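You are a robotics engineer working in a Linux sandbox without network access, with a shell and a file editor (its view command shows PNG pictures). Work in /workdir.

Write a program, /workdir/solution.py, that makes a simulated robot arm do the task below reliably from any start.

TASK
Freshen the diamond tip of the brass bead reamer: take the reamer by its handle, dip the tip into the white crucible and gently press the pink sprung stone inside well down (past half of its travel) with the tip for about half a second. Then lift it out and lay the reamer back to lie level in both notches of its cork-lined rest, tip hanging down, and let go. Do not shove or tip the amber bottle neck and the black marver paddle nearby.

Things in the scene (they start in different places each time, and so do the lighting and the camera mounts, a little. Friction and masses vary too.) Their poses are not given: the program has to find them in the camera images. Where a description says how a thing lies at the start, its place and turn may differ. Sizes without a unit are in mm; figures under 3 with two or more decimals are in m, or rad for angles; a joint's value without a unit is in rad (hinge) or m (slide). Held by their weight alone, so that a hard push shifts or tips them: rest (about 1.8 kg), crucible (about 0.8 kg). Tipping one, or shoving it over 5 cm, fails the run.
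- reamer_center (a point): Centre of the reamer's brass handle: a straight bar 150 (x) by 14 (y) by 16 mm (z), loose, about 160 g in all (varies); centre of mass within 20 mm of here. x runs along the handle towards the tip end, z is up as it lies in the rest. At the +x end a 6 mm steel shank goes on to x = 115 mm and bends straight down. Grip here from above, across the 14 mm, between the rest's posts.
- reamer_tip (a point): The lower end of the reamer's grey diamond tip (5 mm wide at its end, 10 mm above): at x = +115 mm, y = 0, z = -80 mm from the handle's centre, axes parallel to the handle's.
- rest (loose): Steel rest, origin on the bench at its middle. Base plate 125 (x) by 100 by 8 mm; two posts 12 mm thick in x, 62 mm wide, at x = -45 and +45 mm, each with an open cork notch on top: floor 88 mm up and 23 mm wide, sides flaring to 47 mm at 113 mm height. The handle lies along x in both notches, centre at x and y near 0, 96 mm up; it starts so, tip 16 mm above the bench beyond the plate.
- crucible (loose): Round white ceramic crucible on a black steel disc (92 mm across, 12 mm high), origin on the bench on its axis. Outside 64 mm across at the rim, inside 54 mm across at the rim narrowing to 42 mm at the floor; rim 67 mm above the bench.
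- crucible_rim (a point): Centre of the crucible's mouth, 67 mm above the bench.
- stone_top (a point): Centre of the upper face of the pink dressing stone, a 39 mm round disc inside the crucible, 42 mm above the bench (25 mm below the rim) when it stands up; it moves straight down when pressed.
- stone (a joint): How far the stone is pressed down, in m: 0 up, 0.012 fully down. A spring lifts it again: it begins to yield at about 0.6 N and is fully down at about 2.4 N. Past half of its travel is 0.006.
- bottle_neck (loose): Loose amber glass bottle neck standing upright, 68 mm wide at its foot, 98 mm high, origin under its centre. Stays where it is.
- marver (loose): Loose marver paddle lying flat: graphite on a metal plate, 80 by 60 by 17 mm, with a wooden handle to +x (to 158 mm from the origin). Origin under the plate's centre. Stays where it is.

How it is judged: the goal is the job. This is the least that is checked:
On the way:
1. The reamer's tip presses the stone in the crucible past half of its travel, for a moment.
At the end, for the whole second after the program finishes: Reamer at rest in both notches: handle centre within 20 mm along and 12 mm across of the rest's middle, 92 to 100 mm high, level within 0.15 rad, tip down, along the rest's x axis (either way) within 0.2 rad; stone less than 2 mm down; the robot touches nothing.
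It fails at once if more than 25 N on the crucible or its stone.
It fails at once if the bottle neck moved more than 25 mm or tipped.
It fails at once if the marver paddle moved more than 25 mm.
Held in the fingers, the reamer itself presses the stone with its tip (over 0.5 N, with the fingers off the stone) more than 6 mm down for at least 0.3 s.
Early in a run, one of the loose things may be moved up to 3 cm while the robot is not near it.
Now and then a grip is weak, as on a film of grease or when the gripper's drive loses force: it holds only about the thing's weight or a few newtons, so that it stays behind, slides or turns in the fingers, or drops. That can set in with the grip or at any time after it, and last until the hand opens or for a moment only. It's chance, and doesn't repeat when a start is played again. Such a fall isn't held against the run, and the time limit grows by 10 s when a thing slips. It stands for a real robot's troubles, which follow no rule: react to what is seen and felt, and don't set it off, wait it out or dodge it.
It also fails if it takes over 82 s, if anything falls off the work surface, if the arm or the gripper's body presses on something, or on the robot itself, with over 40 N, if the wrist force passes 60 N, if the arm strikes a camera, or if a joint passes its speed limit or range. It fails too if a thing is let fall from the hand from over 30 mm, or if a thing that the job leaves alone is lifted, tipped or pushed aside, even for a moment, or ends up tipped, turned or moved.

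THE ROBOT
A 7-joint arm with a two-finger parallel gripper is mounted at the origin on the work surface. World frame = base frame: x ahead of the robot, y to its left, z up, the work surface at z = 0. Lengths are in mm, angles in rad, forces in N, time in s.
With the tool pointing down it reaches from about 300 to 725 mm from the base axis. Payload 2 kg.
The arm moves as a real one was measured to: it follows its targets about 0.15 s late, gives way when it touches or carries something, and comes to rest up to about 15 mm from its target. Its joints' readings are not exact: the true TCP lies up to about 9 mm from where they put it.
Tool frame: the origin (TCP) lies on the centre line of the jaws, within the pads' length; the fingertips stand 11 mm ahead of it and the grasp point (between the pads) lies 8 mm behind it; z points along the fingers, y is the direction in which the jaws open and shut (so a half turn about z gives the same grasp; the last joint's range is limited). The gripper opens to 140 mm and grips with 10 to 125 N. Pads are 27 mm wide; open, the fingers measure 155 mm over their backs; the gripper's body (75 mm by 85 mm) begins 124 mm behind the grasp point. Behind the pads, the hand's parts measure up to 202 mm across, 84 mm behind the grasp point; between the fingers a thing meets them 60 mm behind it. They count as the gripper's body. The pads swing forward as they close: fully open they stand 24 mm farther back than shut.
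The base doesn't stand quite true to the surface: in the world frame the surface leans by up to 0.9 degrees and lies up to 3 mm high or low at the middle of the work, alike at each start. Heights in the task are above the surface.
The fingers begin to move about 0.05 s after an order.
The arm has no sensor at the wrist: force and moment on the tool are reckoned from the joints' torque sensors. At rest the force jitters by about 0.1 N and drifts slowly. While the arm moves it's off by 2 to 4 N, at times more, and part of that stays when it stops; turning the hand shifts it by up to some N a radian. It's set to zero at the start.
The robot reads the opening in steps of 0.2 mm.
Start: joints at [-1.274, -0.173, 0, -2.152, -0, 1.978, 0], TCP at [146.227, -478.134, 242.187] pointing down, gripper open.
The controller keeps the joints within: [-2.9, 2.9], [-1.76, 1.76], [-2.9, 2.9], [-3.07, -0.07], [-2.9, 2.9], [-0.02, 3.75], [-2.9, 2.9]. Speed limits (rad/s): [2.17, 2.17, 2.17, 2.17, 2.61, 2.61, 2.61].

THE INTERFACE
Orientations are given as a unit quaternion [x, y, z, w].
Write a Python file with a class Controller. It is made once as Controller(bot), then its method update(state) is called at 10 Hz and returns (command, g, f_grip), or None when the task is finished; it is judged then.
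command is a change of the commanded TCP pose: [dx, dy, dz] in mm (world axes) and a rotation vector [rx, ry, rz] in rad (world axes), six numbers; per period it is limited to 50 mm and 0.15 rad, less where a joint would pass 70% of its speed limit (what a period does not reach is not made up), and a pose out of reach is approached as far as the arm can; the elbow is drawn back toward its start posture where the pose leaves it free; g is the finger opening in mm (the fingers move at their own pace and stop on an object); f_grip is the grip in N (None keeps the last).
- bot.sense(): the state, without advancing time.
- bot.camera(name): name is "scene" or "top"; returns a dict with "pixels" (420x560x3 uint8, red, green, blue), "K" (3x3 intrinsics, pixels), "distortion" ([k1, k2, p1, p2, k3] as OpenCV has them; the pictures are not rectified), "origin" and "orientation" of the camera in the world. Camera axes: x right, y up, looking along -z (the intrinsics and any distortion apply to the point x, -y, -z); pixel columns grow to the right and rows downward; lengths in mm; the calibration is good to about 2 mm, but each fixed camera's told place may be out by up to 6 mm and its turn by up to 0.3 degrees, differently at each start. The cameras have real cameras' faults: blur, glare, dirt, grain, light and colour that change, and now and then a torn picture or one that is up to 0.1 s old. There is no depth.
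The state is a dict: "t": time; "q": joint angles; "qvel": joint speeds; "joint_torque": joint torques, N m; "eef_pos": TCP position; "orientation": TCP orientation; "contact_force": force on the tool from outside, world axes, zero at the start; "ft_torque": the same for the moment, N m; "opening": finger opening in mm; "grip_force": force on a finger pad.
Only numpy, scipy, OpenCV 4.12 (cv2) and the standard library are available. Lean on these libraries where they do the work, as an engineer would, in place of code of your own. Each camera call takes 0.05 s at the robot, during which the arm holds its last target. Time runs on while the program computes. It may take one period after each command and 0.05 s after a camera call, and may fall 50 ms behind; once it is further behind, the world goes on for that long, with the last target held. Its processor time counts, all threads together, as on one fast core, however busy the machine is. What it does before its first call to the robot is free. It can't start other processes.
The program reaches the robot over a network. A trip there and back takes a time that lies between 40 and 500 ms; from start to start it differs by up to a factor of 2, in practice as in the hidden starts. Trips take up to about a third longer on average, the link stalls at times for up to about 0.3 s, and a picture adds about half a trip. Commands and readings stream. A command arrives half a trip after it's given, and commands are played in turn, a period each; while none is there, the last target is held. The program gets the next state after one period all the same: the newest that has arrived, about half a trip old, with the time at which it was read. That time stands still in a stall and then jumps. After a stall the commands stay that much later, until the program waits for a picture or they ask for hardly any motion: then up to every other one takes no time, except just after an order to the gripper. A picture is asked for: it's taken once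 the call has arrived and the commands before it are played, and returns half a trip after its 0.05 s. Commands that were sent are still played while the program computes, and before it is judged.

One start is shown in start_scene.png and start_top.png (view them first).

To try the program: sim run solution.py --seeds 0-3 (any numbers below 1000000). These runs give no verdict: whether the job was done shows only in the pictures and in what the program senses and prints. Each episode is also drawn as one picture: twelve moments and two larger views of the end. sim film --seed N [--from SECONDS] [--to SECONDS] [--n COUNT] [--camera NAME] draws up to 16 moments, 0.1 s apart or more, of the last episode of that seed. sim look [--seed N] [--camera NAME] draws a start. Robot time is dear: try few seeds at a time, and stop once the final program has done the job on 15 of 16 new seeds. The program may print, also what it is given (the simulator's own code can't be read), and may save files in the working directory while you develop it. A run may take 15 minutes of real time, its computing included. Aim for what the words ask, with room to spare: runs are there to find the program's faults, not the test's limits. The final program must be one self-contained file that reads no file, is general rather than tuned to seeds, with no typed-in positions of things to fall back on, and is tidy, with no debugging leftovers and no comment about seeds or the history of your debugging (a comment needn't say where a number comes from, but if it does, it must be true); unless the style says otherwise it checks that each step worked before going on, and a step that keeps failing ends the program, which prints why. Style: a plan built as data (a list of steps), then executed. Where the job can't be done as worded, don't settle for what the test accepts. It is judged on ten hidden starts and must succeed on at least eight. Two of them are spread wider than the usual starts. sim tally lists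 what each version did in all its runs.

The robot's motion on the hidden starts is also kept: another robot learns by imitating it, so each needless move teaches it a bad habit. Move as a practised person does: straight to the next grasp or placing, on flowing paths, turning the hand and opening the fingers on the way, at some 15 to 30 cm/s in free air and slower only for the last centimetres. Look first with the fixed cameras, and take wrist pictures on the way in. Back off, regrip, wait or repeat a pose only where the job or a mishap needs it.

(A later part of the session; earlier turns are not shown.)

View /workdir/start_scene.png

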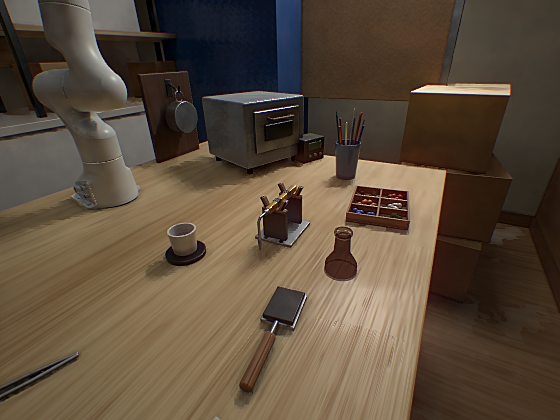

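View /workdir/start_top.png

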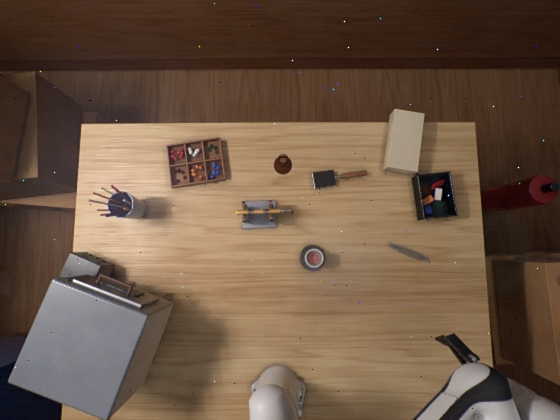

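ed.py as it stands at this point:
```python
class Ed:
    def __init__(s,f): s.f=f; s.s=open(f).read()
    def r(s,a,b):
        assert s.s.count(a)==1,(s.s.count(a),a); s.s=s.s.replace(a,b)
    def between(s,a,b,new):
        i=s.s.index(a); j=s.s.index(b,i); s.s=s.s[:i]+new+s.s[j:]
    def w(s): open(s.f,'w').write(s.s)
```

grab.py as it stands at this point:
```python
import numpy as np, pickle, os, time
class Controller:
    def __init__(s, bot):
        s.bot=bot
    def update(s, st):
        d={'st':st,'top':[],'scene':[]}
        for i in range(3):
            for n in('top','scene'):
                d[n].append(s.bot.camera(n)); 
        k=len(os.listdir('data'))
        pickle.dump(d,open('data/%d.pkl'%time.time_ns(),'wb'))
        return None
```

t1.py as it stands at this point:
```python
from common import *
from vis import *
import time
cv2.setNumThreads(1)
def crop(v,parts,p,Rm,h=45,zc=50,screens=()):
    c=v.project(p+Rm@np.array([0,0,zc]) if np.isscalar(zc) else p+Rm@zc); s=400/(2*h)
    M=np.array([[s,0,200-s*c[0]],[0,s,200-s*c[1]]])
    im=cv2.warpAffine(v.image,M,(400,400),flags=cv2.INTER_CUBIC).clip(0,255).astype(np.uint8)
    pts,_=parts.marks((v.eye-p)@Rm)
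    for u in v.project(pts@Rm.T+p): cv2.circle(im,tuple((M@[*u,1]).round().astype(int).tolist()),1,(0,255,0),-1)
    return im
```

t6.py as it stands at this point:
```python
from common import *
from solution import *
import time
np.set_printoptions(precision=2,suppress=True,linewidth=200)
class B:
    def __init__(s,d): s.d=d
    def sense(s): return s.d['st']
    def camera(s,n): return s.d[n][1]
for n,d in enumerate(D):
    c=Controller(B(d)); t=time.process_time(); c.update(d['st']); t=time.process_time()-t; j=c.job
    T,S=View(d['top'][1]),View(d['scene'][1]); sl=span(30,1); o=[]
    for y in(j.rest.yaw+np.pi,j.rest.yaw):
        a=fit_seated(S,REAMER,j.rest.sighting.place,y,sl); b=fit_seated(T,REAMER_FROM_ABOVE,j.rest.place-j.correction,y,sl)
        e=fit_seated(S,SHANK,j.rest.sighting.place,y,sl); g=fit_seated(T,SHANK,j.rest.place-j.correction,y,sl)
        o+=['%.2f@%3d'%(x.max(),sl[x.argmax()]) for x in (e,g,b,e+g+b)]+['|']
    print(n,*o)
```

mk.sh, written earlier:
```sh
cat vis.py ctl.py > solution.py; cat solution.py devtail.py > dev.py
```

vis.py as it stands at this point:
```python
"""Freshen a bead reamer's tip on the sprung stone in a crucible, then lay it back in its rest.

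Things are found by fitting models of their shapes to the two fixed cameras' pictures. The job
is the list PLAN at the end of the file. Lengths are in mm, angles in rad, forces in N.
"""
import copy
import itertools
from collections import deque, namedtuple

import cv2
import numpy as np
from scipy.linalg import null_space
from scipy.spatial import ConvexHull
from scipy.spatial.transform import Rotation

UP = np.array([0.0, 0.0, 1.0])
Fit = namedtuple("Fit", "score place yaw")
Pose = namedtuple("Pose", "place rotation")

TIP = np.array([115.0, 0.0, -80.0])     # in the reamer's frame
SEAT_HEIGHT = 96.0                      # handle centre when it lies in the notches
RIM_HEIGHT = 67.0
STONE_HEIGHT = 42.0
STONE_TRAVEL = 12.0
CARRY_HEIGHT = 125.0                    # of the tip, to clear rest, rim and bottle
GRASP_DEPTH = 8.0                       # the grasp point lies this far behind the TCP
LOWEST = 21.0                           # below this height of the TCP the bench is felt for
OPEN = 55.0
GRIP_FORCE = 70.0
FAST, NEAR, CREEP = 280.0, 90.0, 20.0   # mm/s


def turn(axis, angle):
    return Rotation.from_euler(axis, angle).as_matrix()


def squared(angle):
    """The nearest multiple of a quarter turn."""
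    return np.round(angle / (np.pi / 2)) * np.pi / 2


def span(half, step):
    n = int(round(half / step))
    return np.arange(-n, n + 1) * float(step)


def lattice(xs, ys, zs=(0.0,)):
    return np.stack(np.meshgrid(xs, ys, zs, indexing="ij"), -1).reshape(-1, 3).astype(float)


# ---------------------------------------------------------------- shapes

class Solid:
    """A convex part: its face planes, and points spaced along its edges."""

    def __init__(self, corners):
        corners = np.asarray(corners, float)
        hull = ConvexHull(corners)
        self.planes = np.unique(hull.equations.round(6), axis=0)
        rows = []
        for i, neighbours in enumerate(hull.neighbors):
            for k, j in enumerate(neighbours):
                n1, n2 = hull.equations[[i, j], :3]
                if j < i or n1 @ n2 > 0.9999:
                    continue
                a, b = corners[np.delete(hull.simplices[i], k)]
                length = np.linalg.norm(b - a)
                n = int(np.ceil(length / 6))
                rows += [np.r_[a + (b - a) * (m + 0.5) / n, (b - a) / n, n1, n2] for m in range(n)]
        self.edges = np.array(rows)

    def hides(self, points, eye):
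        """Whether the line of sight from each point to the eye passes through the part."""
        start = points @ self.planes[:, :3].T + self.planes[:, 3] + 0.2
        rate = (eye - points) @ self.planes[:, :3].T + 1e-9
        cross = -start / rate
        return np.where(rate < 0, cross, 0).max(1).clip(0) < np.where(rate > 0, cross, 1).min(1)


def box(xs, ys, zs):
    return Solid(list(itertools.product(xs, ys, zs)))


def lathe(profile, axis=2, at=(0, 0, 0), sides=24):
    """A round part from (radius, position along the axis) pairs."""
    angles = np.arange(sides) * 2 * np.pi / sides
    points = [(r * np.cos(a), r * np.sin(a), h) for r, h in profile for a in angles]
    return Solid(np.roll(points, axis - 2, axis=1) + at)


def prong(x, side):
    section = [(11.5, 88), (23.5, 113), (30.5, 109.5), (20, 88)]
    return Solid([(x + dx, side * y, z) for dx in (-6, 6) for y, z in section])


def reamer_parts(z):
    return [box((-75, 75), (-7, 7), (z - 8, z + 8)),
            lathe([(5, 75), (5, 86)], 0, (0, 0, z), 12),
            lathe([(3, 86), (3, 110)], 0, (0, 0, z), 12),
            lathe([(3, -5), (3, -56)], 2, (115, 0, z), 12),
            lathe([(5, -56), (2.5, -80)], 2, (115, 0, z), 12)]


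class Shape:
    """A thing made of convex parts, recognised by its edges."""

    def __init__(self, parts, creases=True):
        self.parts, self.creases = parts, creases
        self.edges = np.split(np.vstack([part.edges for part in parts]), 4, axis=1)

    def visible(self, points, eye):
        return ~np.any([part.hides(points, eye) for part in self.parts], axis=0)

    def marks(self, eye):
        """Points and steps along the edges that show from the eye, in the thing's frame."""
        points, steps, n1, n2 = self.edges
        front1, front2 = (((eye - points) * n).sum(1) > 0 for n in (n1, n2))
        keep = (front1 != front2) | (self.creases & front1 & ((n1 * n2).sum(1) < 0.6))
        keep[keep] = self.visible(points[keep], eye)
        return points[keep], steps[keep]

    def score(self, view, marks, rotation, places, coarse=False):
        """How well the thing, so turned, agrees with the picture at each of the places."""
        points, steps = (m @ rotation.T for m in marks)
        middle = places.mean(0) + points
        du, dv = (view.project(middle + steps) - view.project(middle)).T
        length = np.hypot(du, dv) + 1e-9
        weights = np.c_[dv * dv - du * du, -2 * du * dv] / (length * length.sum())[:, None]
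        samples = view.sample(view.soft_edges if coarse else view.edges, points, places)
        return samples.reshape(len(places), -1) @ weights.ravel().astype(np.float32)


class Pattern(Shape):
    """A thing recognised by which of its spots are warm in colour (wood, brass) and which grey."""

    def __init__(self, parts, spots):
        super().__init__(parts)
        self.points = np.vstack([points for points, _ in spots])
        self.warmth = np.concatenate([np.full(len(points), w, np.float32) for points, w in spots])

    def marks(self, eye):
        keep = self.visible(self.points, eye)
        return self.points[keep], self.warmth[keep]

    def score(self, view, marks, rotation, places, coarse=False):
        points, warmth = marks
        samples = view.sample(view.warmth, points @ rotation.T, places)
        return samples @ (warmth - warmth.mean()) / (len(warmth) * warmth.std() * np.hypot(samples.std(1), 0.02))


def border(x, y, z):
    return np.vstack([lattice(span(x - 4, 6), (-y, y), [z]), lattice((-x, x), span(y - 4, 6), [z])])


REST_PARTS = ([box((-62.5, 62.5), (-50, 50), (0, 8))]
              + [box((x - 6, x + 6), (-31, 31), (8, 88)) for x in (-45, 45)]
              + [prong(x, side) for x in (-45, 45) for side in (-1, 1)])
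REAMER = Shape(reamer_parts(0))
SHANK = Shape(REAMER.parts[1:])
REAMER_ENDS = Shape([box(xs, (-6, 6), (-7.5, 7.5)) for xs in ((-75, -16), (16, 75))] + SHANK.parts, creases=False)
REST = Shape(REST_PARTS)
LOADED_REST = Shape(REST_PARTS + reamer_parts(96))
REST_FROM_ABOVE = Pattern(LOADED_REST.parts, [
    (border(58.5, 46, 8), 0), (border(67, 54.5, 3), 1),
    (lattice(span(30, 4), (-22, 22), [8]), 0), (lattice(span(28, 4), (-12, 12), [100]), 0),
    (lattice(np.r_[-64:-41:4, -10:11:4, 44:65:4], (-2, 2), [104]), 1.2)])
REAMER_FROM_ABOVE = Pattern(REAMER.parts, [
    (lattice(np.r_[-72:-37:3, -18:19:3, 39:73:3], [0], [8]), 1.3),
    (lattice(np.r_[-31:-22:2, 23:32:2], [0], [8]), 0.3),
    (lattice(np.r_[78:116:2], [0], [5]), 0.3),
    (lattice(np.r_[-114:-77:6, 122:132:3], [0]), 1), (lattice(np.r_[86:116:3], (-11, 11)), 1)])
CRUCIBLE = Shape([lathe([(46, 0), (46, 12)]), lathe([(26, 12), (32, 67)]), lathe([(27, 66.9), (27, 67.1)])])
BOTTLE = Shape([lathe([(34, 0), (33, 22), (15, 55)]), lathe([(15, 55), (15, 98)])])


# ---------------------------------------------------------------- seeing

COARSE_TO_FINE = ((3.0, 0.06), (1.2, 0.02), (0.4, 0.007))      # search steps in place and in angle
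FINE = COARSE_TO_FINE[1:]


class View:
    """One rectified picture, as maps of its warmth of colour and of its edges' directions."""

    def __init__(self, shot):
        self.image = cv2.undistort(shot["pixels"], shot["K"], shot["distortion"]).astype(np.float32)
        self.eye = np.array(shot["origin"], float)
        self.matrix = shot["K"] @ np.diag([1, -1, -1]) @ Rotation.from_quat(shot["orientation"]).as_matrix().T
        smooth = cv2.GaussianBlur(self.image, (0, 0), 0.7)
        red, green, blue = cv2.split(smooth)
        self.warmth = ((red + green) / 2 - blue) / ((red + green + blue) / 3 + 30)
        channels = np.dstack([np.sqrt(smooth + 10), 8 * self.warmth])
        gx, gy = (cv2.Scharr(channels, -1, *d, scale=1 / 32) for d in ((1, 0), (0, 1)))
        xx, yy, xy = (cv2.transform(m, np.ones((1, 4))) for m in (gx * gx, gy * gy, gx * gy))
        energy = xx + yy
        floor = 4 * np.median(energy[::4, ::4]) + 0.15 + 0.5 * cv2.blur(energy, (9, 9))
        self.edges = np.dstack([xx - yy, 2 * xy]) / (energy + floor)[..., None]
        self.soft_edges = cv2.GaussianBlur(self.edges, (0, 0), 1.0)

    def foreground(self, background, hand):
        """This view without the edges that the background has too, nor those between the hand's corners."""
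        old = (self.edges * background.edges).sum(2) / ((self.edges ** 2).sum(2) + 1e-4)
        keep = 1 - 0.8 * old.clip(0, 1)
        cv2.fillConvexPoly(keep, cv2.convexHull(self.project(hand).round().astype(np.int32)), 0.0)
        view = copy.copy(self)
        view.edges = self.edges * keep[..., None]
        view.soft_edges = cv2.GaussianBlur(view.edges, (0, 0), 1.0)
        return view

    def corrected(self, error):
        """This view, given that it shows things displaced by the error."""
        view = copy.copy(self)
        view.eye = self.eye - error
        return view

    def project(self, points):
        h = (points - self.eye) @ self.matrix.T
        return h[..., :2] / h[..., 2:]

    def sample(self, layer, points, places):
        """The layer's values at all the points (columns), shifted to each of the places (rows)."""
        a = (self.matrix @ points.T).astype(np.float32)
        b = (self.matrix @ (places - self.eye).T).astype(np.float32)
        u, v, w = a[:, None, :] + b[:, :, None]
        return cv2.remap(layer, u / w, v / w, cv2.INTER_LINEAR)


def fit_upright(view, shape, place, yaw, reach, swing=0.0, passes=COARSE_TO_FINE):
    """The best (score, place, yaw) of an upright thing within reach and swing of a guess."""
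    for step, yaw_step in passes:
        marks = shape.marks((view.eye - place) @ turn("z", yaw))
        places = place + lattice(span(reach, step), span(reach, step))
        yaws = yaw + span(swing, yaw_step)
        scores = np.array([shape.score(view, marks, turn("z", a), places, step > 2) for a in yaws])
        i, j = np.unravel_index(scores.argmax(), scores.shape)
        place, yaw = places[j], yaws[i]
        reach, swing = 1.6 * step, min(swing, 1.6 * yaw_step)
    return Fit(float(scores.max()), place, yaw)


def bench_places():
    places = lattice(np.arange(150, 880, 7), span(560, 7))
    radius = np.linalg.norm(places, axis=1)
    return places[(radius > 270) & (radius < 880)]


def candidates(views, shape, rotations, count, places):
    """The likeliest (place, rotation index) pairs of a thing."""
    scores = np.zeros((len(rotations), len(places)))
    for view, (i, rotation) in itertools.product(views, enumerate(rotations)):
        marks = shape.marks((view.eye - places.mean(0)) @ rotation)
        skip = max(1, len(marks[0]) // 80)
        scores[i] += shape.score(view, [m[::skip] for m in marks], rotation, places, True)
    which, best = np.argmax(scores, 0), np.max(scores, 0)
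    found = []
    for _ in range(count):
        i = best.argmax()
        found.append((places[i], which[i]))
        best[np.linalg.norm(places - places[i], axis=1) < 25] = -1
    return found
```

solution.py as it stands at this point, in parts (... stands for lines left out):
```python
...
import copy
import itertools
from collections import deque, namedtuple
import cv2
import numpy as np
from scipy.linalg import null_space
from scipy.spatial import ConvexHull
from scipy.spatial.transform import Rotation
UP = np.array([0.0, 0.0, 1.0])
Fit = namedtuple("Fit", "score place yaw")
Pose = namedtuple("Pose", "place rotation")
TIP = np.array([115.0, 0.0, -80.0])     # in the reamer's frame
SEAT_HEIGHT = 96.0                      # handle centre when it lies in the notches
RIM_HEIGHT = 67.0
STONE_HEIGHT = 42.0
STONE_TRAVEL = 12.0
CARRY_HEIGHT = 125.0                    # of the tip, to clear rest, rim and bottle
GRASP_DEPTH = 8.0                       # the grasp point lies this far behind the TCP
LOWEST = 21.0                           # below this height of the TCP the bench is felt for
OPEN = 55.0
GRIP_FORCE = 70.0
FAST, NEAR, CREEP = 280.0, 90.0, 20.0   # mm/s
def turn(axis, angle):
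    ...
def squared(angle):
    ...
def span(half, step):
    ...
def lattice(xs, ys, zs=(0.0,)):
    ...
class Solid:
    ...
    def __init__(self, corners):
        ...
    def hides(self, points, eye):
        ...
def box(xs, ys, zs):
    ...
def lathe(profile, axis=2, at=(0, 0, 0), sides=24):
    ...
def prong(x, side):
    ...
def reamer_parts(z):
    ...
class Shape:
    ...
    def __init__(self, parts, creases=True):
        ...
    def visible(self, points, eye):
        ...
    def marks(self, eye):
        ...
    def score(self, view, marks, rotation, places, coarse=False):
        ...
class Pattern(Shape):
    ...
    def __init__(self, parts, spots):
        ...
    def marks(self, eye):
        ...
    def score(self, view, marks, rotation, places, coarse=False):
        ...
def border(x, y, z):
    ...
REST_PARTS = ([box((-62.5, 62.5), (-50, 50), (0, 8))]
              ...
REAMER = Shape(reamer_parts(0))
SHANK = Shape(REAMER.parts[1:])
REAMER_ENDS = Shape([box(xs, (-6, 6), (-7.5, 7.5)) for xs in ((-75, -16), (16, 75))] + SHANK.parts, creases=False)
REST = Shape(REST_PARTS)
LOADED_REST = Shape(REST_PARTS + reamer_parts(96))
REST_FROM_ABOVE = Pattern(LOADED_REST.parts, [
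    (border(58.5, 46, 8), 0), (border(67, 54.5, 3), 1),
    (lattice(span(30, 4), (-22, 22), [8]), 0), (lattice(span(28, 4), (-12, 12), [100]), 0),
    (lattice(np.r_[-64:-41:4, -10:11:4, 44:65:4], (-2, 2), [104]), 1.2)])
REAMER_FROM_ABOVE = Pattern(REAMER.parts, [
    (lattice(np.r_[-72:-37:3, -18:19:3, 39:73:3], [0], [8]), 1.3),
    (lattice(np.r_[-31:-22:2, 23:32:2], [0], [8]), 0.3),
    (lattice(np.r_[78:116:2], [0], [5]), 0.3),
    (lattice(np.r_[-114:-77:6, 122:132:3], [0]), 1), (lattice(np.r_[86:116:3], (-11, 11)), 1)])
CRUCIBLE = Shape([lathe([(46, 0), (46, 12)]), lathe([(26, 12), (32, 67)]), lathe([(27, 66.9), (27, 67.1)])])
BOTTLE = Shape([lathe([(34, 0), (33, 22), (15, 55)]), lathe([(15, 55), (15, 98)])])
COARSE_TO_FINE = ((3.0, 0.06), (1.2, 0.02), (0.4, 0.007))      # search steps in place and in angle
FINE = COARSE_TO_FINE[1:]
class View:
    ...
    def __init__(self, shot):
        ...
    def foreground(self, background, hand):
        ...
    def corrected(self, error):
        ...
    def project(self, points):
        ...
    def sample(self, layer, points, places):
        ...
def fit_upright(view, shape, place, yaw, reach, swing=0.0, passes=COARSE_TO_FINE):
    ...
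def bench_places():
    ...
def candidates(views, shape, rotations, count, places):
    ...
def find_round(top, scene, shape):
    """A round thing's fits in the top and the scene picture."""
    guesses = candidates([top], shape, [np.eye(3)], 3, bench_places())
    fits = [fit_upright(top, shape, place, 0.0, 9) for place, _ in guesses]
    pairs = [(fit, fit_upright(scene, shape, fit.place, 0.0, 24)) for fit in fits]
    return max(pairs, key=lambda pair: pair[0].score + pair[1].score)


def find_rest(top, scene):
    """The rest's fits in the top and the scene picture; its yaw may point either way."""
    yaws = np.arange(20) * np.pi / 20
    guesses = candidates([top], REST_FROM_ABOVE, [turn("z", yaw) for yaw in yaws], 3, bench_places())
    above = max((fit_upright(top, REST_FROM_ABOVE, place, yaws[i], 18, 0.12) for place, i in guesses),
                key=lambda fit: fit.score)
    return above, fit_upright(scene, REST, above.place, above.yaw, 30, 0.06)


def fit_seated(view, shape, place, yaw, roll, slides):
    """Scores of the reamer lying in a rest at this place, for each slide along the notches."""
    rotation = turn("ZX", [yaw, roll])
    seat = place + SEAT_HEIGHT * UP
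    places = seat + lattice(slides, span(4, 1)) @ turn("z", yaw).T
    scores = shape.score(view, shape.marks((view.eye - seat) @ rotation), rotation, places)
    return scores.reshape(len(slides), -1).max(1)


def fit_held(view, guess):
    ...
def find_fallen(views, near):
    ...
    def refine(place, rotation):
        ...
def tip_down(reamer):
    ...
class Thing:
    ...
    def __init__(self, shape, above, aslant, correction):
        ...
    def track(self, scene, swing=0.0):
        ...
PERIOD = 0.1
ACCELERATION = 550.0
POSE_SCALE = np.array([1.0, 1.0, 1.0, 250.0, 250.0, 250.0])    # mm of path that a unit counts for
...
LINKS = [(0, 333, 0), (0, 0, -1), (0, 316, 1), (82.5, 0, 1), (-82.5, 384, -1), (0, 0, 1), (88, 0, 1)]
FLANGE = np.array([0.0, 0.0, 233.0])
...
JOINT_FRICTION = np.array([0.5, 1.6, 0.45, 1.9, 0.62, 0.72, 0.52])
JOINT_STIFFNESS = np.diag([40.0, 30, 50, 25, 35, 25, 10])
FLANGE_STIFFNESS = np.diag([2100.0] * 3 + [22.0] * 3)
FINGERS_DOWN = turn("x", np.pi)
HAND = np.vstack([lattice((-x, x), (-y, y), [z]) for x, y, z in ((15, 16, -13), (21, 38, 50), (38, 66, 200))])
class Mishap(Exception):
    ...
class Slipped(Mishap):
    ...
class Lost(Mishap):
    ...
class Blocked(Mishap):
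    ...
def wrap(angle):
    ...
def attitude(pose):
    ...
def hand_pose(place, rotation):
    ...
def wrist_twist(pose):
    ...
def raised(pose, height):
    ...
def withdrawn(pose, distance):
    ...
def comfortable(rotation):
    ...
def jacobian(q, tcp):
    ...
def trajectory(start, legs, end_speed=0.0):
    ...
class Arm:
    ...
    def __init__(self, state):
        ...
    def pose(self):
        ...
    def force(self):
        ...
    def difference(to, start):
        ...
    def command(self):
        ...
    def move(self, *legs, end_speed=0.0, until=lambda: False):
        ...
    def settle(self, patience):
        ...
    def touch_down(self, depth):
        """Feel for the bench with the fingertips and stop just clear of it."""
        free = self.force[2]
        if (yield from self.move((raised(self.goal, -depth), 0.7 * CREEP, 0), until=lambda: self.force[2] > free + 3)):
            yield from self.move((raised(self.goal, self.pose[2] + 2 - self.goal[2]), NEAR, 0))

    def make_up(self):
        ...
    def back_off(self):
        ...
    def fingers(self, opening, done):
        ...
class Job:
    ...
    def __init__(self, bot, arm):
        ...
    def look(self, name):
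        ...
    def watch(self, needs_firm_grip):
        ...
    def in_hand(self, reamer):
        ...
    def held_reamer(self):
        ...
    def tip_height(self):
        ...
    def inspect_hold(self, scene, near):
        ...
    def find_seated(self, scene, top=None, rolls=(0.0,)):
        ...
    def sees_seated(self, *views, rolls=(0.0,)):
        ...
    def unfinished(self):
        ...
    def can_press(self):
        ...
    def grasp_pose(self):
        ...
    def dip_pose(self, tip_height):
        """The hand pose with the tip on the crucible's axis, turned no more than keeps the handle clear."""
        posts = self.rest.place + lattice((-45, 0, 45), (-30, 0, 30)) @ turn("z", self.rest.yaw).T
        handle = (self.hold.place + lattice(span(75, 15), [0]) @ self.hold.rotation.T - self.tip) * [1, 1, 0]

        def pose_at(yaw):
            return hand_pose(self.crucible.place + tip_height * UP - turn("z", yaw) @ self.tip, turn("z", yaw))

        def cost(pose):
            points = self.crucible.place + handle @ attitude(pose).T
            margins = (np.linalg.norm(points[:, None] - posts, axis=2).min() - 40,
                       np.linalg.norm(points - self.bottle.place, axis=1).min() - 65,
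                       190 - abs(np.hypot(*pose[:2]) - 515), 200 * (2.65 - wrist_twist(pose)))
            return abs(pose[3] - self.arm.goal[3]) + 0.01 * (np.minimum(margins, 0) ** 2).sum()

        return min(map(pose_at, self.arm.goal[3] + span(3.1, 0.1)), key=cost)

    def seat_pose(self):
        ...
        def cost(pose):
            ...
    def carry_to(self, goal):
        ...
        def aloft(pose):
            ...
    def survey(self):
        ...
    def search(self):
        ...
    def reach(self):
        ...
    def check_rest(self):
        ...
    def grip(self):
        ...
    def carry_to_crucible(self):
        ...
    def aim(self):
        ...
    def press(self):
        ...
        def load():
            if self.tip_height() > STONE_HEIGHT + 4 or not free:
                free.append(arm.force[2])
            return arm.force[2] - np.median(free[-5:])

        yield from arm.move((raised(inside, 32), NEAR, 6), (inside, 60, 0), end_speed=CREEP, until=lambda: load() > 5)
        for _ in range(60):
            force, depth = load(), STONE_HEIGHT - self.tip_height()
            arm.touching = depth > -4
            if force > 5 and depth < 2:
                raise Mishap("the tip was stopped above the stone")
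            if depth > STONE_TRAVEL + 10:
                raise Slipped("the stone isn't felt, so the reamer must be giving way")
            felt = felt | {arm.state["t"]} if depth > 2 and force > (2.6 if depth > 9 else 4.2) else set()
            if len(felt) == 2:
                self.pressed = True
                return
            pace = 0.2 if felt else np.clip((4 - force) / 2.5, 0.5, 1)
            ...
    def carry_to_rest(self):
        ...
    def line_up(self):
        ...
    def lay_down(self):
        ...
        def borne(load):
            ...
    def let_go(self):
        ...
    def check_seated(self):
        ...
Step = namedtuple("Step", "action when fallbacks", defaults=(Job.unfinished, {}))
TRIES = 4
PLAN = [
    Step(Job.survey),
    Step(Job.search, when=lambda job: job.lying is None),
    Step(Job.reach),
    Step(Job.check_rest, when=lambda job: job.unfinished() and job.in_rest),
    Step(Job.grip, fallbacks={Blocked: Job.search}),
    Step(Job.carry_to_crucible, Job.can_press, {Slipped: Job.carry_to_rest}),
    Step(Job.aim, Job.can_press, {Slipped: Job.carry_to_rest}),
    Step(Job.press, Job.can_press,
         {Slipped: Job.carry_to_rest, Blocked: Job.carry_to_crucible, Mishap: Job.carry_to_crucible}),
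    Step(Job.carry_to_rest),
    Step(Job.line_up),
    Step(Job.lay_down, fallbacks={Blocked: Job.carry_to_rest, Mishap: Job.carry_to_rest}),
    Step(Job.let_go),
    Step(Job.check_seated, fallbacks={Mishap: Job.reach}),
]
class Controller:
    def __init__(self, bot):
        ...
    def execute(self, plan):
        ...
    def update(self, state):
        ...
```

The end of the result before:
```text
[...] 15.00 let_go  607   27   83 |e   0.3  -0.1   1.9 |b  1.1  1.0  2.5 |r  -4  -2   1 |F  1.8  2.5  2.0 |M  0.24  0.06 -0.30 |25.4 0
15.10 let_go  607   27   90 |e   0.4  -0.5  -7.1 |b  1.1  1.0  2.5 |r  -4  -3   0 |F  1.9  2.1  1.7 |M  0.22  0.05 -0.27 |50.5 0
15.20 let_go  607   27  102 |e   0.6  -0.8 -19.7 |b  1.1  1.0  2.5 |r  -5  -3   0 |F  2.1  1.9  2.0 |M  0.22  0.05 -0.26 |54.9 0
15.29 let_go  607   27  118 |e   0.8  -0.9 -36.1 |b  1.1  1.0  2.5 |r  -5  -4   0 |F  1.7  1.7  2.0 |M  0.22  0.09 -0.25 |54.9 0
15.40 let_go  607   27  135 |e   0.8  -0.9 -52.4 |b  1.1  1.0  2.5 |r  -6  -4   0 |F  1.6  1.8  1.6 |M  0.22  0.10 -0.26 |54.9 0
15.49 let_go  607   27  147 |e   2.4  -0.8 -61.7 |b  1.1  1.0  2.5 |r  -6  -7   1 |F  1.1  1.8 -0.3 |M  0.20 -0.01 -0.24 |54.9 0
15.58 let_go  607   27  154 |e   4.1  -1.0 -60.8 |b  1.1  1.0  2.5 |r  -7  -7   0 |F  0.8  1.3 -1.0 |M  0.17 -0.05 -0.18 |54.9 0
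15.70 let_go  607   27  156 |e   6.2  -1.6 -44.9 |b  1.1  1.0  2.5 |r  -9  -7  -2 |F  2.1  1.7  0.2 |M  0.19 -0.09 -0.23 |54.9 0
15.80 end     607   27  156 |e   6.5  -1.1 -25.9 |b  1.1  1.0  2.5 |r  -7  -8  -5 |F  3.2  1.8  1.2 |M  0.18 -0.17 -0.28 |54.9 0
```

```bash
cd /workdir; python3 - <<'E'
from ed import Ed
e=Ed('vis.py')
e.r("        return samples @ (warmth - warmth.mean()) / (len(warmth) * warmth.std() * np.hypot(samples.std(1), 0.02))","        spread = np.hypot(warmth.std(), 0.02) * np.hypot(samples.std(1), 0.02)\n        return samples @ (warmth - warmth.mean()) / (len(warmth) * spread)")
e.w()
e=Ed('ctl.py')
e.r("self.pose[2] + 2 - self.goal[2]), NEAR, 0))","self.pose[2] + 5 - self.goal[2]), 2 * CREEP, 0))")
e.r("and stop just clear of it.","and rise enough for them to swing shut.")
e.r("force > (2.6 if depth > 9 else 4.2)","force > (2.9 if depth > 9 else 4.2)")
e.r("pace = 0.2 if felt else np.clip((4 - force) / 2.5, 0.5, 1)","pace = 0.0 if felt else 0.6 if depth > 5 or force > 2 else 1.0")
e.r("200 * (2.65 - wrist_twist(pose)))\n","200 * (2.65 - wrist_twist(pose)),\n                       75 - (pose[:3] - self.crucible.place) @ to_camera)\n")
e.r('''turned no more than keeps the handle clear."""
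''','''turned as little as it can be.

        The handle has to stay clear of rest and bottle, and the hand in reach and out of the camera's way.
        """
        to_camera = (self.first_views["scene"].eye - self.crucible.place) * [1, 1, 0]
        to_camera /= np.linalg.norm(to_camera)
''')
e.between("    above = max((fit_upright(top, REST_FROM","def fit_seated",'''    fits = [fit_upright(top, REST_FROM_ABOVE, place, yaws[i], 18, 0.12) for place, i in guesses]
    pairs = [(fit, fit_upright(scene, REST, fit.place, fit.yaw, 33, 0.06)) for fit in fits]
    return max(pairs, key=lambda pair: pair[0].score + pair[1].score)


''')
e.r("fit_upright(scene, shape, fit.place, 0.0, 24)","fit_upright(scene, shape, fit.place, 0.0, 27)")
e.w()
E
sh mk.sh; sed -i 's/range(3)/range(1)/' grab.py; sim run grab.py --seeds 100-139 | tail -1; cat > t6.py <<'E'
from t1 import *
from solution import *
np.set_printoptions(precision=2,suppress=True,linewidth=200)
class B:
    def __init__(s,d): s.d=d
    def sense(s): return s.d['st']
    def camera(s,n): return s.d[n][0]
O=[]
for n,d in enumerate(D[14:]):
    j=Controller(B(d)).job; j.survey(); T,S=j.first_views['top'],j.first_views['scene']
    y=np.arctan2(*j.lying.rotation[1::-1,0]); sl=span(30,1)
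    cues=[(S,s,j.rest.sighting.place) for s in(REAMER,SHANK)]+[(T,s,j.rest.place-j.correction) for s in(REAMER_FROM_ABOVE,SHANK)]
    other=np.mean([fit_seated(*c,y+np.pi,0,sl) for c in cues],0).max()
    sc=np.array([f.score for f in find_rest(T,S)+find_round(T,S,CRUCIBLE)+find_round(T,S,BOTTLE)])
    g=j.grasp_pose(); j.arm.goal=g; j.hold=Pose(8*UP,attitude(g).T@j.lying.rotation); j.tip=j.hold.place+j.hold.rotation@TIP; dp=j.dip_pose(40)
    print(n,j.rest.place[:2].round(),j.crucible.place[:2].round(),j.bottle.place[:2].round(),'y%.2f tw%.1f dy%.1f flip %.2f/%.2f'%(y,wrist_twist(g),dp[3]-g[3],j.first_scores[2],other),sc,j.rest.scene_error[:2].round(),j.crucible.scene_error[:2].round(),'%.2f'%(j.rest.sighting.yaw-j.rest.yaw))
    O.append((sc[0]+sc[1],[crop(T,LOADED_REST,j.rest.place-j.correction,j.lying.rotation),crop(S,LOADED_REST,j.rest.sighting.place,j.lying.rotation)]))
O.sort(key=lambda o:o[0]); save('s',grid(sum([o[1] for o in O[:6]],[]),4))
E
OPENBLAS_NUM_THREADS=1 python3 t6.py
```

View /workdir/pics/s.png

```text
40 run
0 [465.  41.] [ 611. -258.] [733. 108.] y-1.30 tw1.4 dy-0.0 flip 0.40/0.25 [0.9  0.3  0.59 0.67 0.56 0.48] [  8. -16.] [ 1. -6.] 0.02
1 [553.  65.] [ 483. -290.] [751.  30.] y-1.92 tw2.0 dy0.0 flip 0.45/0.22 [0.91 0.3  0.62 0.52 0.55 0.51] [-1.  9.] [-8. 10.] -0.04
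2 [675.  58.] [ 610. -223.] [772. -81.] y-1.49 tw1.6 dy0.0 flip 0.44/0.21 [0.9  0.33 0.65 0.64 0.51 0.49] [-0.  2.] [-1.  5.] 0.00
3 [494. 155.] [ 515. -275.] [739.  -1.] y-1.73 tw2.0 dy0.0 flip 0.48/0.21 [0.93 0.3  0.65 0.63 0.56 0.55] [-3. -1.] [-8.  2.] -0.03
4 [548. 124.] [ 566. -133.] [749.  44.] y-1.88 tw2.1 dy0.0 flip 0.44/0.21 [0.9  0.31 0.64 0.63 0.57 0.56] [ 7. -5.] [3. 0.] 0.00
5 [574.  43.] [ 438. -256.] [691. -53.] y-1.38 tw1.5 dy-0.0 flip 0.43/0.26 [0.87 0.32 0.64 0.6  0.57 0.5 ] [ 4. -0.] [1. 3.] 0.01
6 [510.  39.] [ 463. -296.] [799. -35.] y-1.60 tw1.7 dy0.0 flip 0.37/0.22 [0.89 0.28 0.63 0.61 0.53 0.54] [-1.  3.] [-7.  4.] 0.01
7 [515. 267.] [ 572. -179.] [708.  15.] y-1.56 tw2.0 dy0.0 flip 0.40/0.27 [0.89 0.27 0.66 0.61 0.57 0.55] [-5.  0.] [-9. -1.] 0.01
8 [586. 112.] [ 515. -206.] [768. -30.] y-1.69 tw1.9 dy0.0 flip 0.45/0.18 [0.92 0.3  0.67 0.65 0.54 0.56] [-1.  2.] [-7.  7.] 0.01
9 [478. 219.] [ 487. -237.] [744.  66.] y-1.57 tw2.0 dy0.0 flip 0.39/0.18 [0.9  0.28 0.67 0.61 0.56 0.53] [ 16. -13.] [9. 0.] 0.01
10 [421.  71.] [ 453. -172.] [690.  30.] y-1.45 tw1.6 dy-0.4 flip 0.34/0.18 [0.91 0.31 0.6  0.6  0.58 0.57] [2. 2.] [-6.  7.] -0.01
11 [611. 148.] [ 566. -148.] [736.  22.] y-1.71 tw2.0 dy0.0 flip 0.42/0.20 [0.94 0.29 0.64 0.65 0.55 0.56] [ 2. 10.] [-2. 12.] 0.01
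12 [596. 140.] [ 578. -128.] [767.  13.] y-1.48 tw1.7 dy0.1 flip 0.40/0.23 [0.89 0.34 0.59 0.6  0.52 0.56] [-6. -2.] [-6.  4.] 0.01
13 [499. 240.] [ 513. -270.] [742.  84.] y-1.95 tw2.4 dy0.0 flip 0.39/0.17 [0.92 0.29 0.6  0.62 0.48 0.52] [  6. -11.] [-3. -2.] -0.02
14 [656.  97.] [ 444. -154.] [743. -47.] y-1.30 tw1.5 dy0.0 flip 0.36/0.19 [0.88 0.37 0.6  0.6  0.5  0.47] [ 3. -8.] [ 2. -3.] -0.01
15 [426.  58.] [ 574. -279.] [793. -64.] y-1.34 tw1.5 dy0.0 flip 0.37/0.28 [0.92 0.3  0.63 0.61 0.55 0.55] [-4. 11.] [-8. 12.] 0.01
16 [447. 322.] [ 598. -183.] [745.  48.] y-1.21 tw1.8 dy0.0 flip 0.43/0.18 [0.89 0.35 0.63 0.66 0.56 0.55] [  7. -15.] [ 1. -1.] 0.00
17 [646.  68.] [ 574. -291.] [786. -43.] y-1.69 tw1.8 dy0.0 flip 0.43/0.24 [0.86 0.29 0.6  0.55 0.49 0.53] [-1. -4.] [-2. -1.] 0.01
18 [618. 164.] [526. -58.] [715.  43.] y-1.80 tw2.1 dy0.2 flip 0.43/0.19 [0.9  0.26 0.61 0.56 0.57 0.49] [  1. -10.] [ 0. -2.] 0.02
19 [525. 211.] [455. -26.] [705.  42.] y-1.84 tw2.2 dy0.3 flip 0.47/0.20 [0.9  0.27 0.6  0.56 0.58 0.58] [ 2. -8.] [-2. -2.] -0.03
20 [448.  57.] [ 480. -256.] [750.  -7.] y-1.51 tw1.6 dy0.0 flip 0.40/0.20 [0.9  0.25 0.59 0.62 0.53 0.53] [3. 3.] [-1.  7.] 0.00
21 [646.  33.] [ 502. -262.] [767. -17.] y-1.44 tw1.5 dy0.0 flip 0.40/0.20 [0.91 0.37 0.61 0.64 0.51 0.56] [-1.  4.] [-4.  7.] -0.01
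22 [660. 104.] [ 687. -198.] [789. -18.] y-1.81 tw2.0 dy0.1 flip 0.34/0.21 [0.88 0.18 0.54 0.59 0.44 0.51] [-2.  0.] [-7.  2.] -0.01
23 [659.  92.] [ 572. -158.] [731. -38.] y-1.80 tw1.9 dy0.2 flip 0.41/0.23 [0.91 0.23 0.64 0.63 0.57 0.46] [ 3. -0.] [3. 2.] -0.01
24 [596. 234.] [ 582. -212.] [753.  24.] y-1.82 tw2.2 dy-0.0 flip 0.38/0.19 [0.84 0.29 0.64 0.65 0.53 0.55] [ 5. -8.] [-1.  3.] -0.01
25 [649. 176.] [644. -97.] [792.  25.] y-1.37 tw1.6 dy0.0 flip 0.42/0.19 [0.94 0.36 0.64 0.62 0.58 0.52] [-9. 10.] [-8. 13.] 0.00
26 [541. 146.] [ 535. -358.] [758.  45.] y-1.18 tw1.5 dy0.0 flip 0.45/0.26 [0.91 0.37 0.63 0.62 0.55 0.55] [-2. 10.] [-12.  11.] -0.01
27 [490.  45.] [ 541. -184.] [770.  22.] y-1.25 tw1.4 dy0.3 flip 0.42/0.21 [0.9  0.36 0.61 0.62 0.54 0.52] [-3. -2.] [-4.  3.] -0.01
28 [525. 109.] [ 626. -321.] [790.  17.] y-1.64 tw1.9 dy0.0 flip 0.40/0.23 [0.92 0.16 0.65 0.43 0.54 0.32] [2. 2.] [-6.  8.] -0.02
29 [436.  73.] [ 547. -329.] [739.  61.] y-1.25 tw1.4 dy0.0 flip 0.40/0.24 [0.92 0.29 0.58 0.63 0.55 0.57] [ 7. -7.] [-3.  0.] 0.00
30 [547.  39.] [ 574. -214.] [734.  18.] y-1.65 tw1.7 dy-0.1 flip 0.43/0.22 [0.89 0.27 0.62 0.6  0.55 0.51] [-2. -3.] [-6.  3.] -0.03
31 [570. 112.] [ 419. -122.] [744.   9.] y-1.35 tw1.6 dy0.0 flip 0.39/0.25 [0.91 0.36 0.61 0.6  0.57 0.57] [ 3. -3.] [4. 2.] 0.01
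32 [496. 206.] [ 464. -113.] [701.  22.] y-1.52 tw1.9 dy0.0 flip 0.38/0.26 [0.91 0.27 0.61 0.54 0.57 0.52] [ 1. -0.] [-1.  2.] 0.01
33 [421. 108.] [ 611. -320.] [743.  33.] y-1.27 tw1.5 dy0.0 flip 0.41/0.24 [0.94 0.31 0.64 0.61 0.57 0.56] [-2. -2.] [-8.  4.] 0.01
34 [614. 149.] [ 431. -317.] [722.  33.] y-1.35 tw1.6 dy0.0 flip 0.37/0.20 [0.89 0.3  0.6  0.57 0.51 0.56] [ 1. -1.] [-2.  8.] 0.00
35 [494.  87.] [626. -97.] [693.  71.] y-1.18 tw1.4 dy-0.1 flip 0.39/0.23 [0.9  0.38 0.63 0.62 0.59 0.6 ] [-2.  7.] [-2. 10.] -0.01
36 [489. 134.] [ 501. -134.] [745.  52.] y-1.67 tw1.9 dy-0.1 flip 0.44/0.24 [0.9  0.29 0.62 0.6  0.58 0.57] [  4. -10.] [-0. -3.] 0.00
37 [492. 102.] [ 616. -134.] [716.  55.] y-1.47 tw1.7 dy0.0 flip 0.38/0.24 [0.93 0.27 0.64 0.64 0.57 0.59] [  4. -10.] [2. 0.] 0.01
38 [462. 136.] [515. -86.] [747.  -4.] y-1.22 tw1.5 dy0.3 flip 0.43/0.24 [0.93 0.34 0.59 0.51 0.52 0.57] [-3.  2.] [-6.  6.] 0.00
39 [636.  54.] [ 527. -211.] [773. 119.] y-1.94 tw2.0 dy0.0 flip 0.44/0.21 [0.89 0.33 0.6  0.49 0.54 0.41] [-3.  8.] [-10.   8.] 0.02
```

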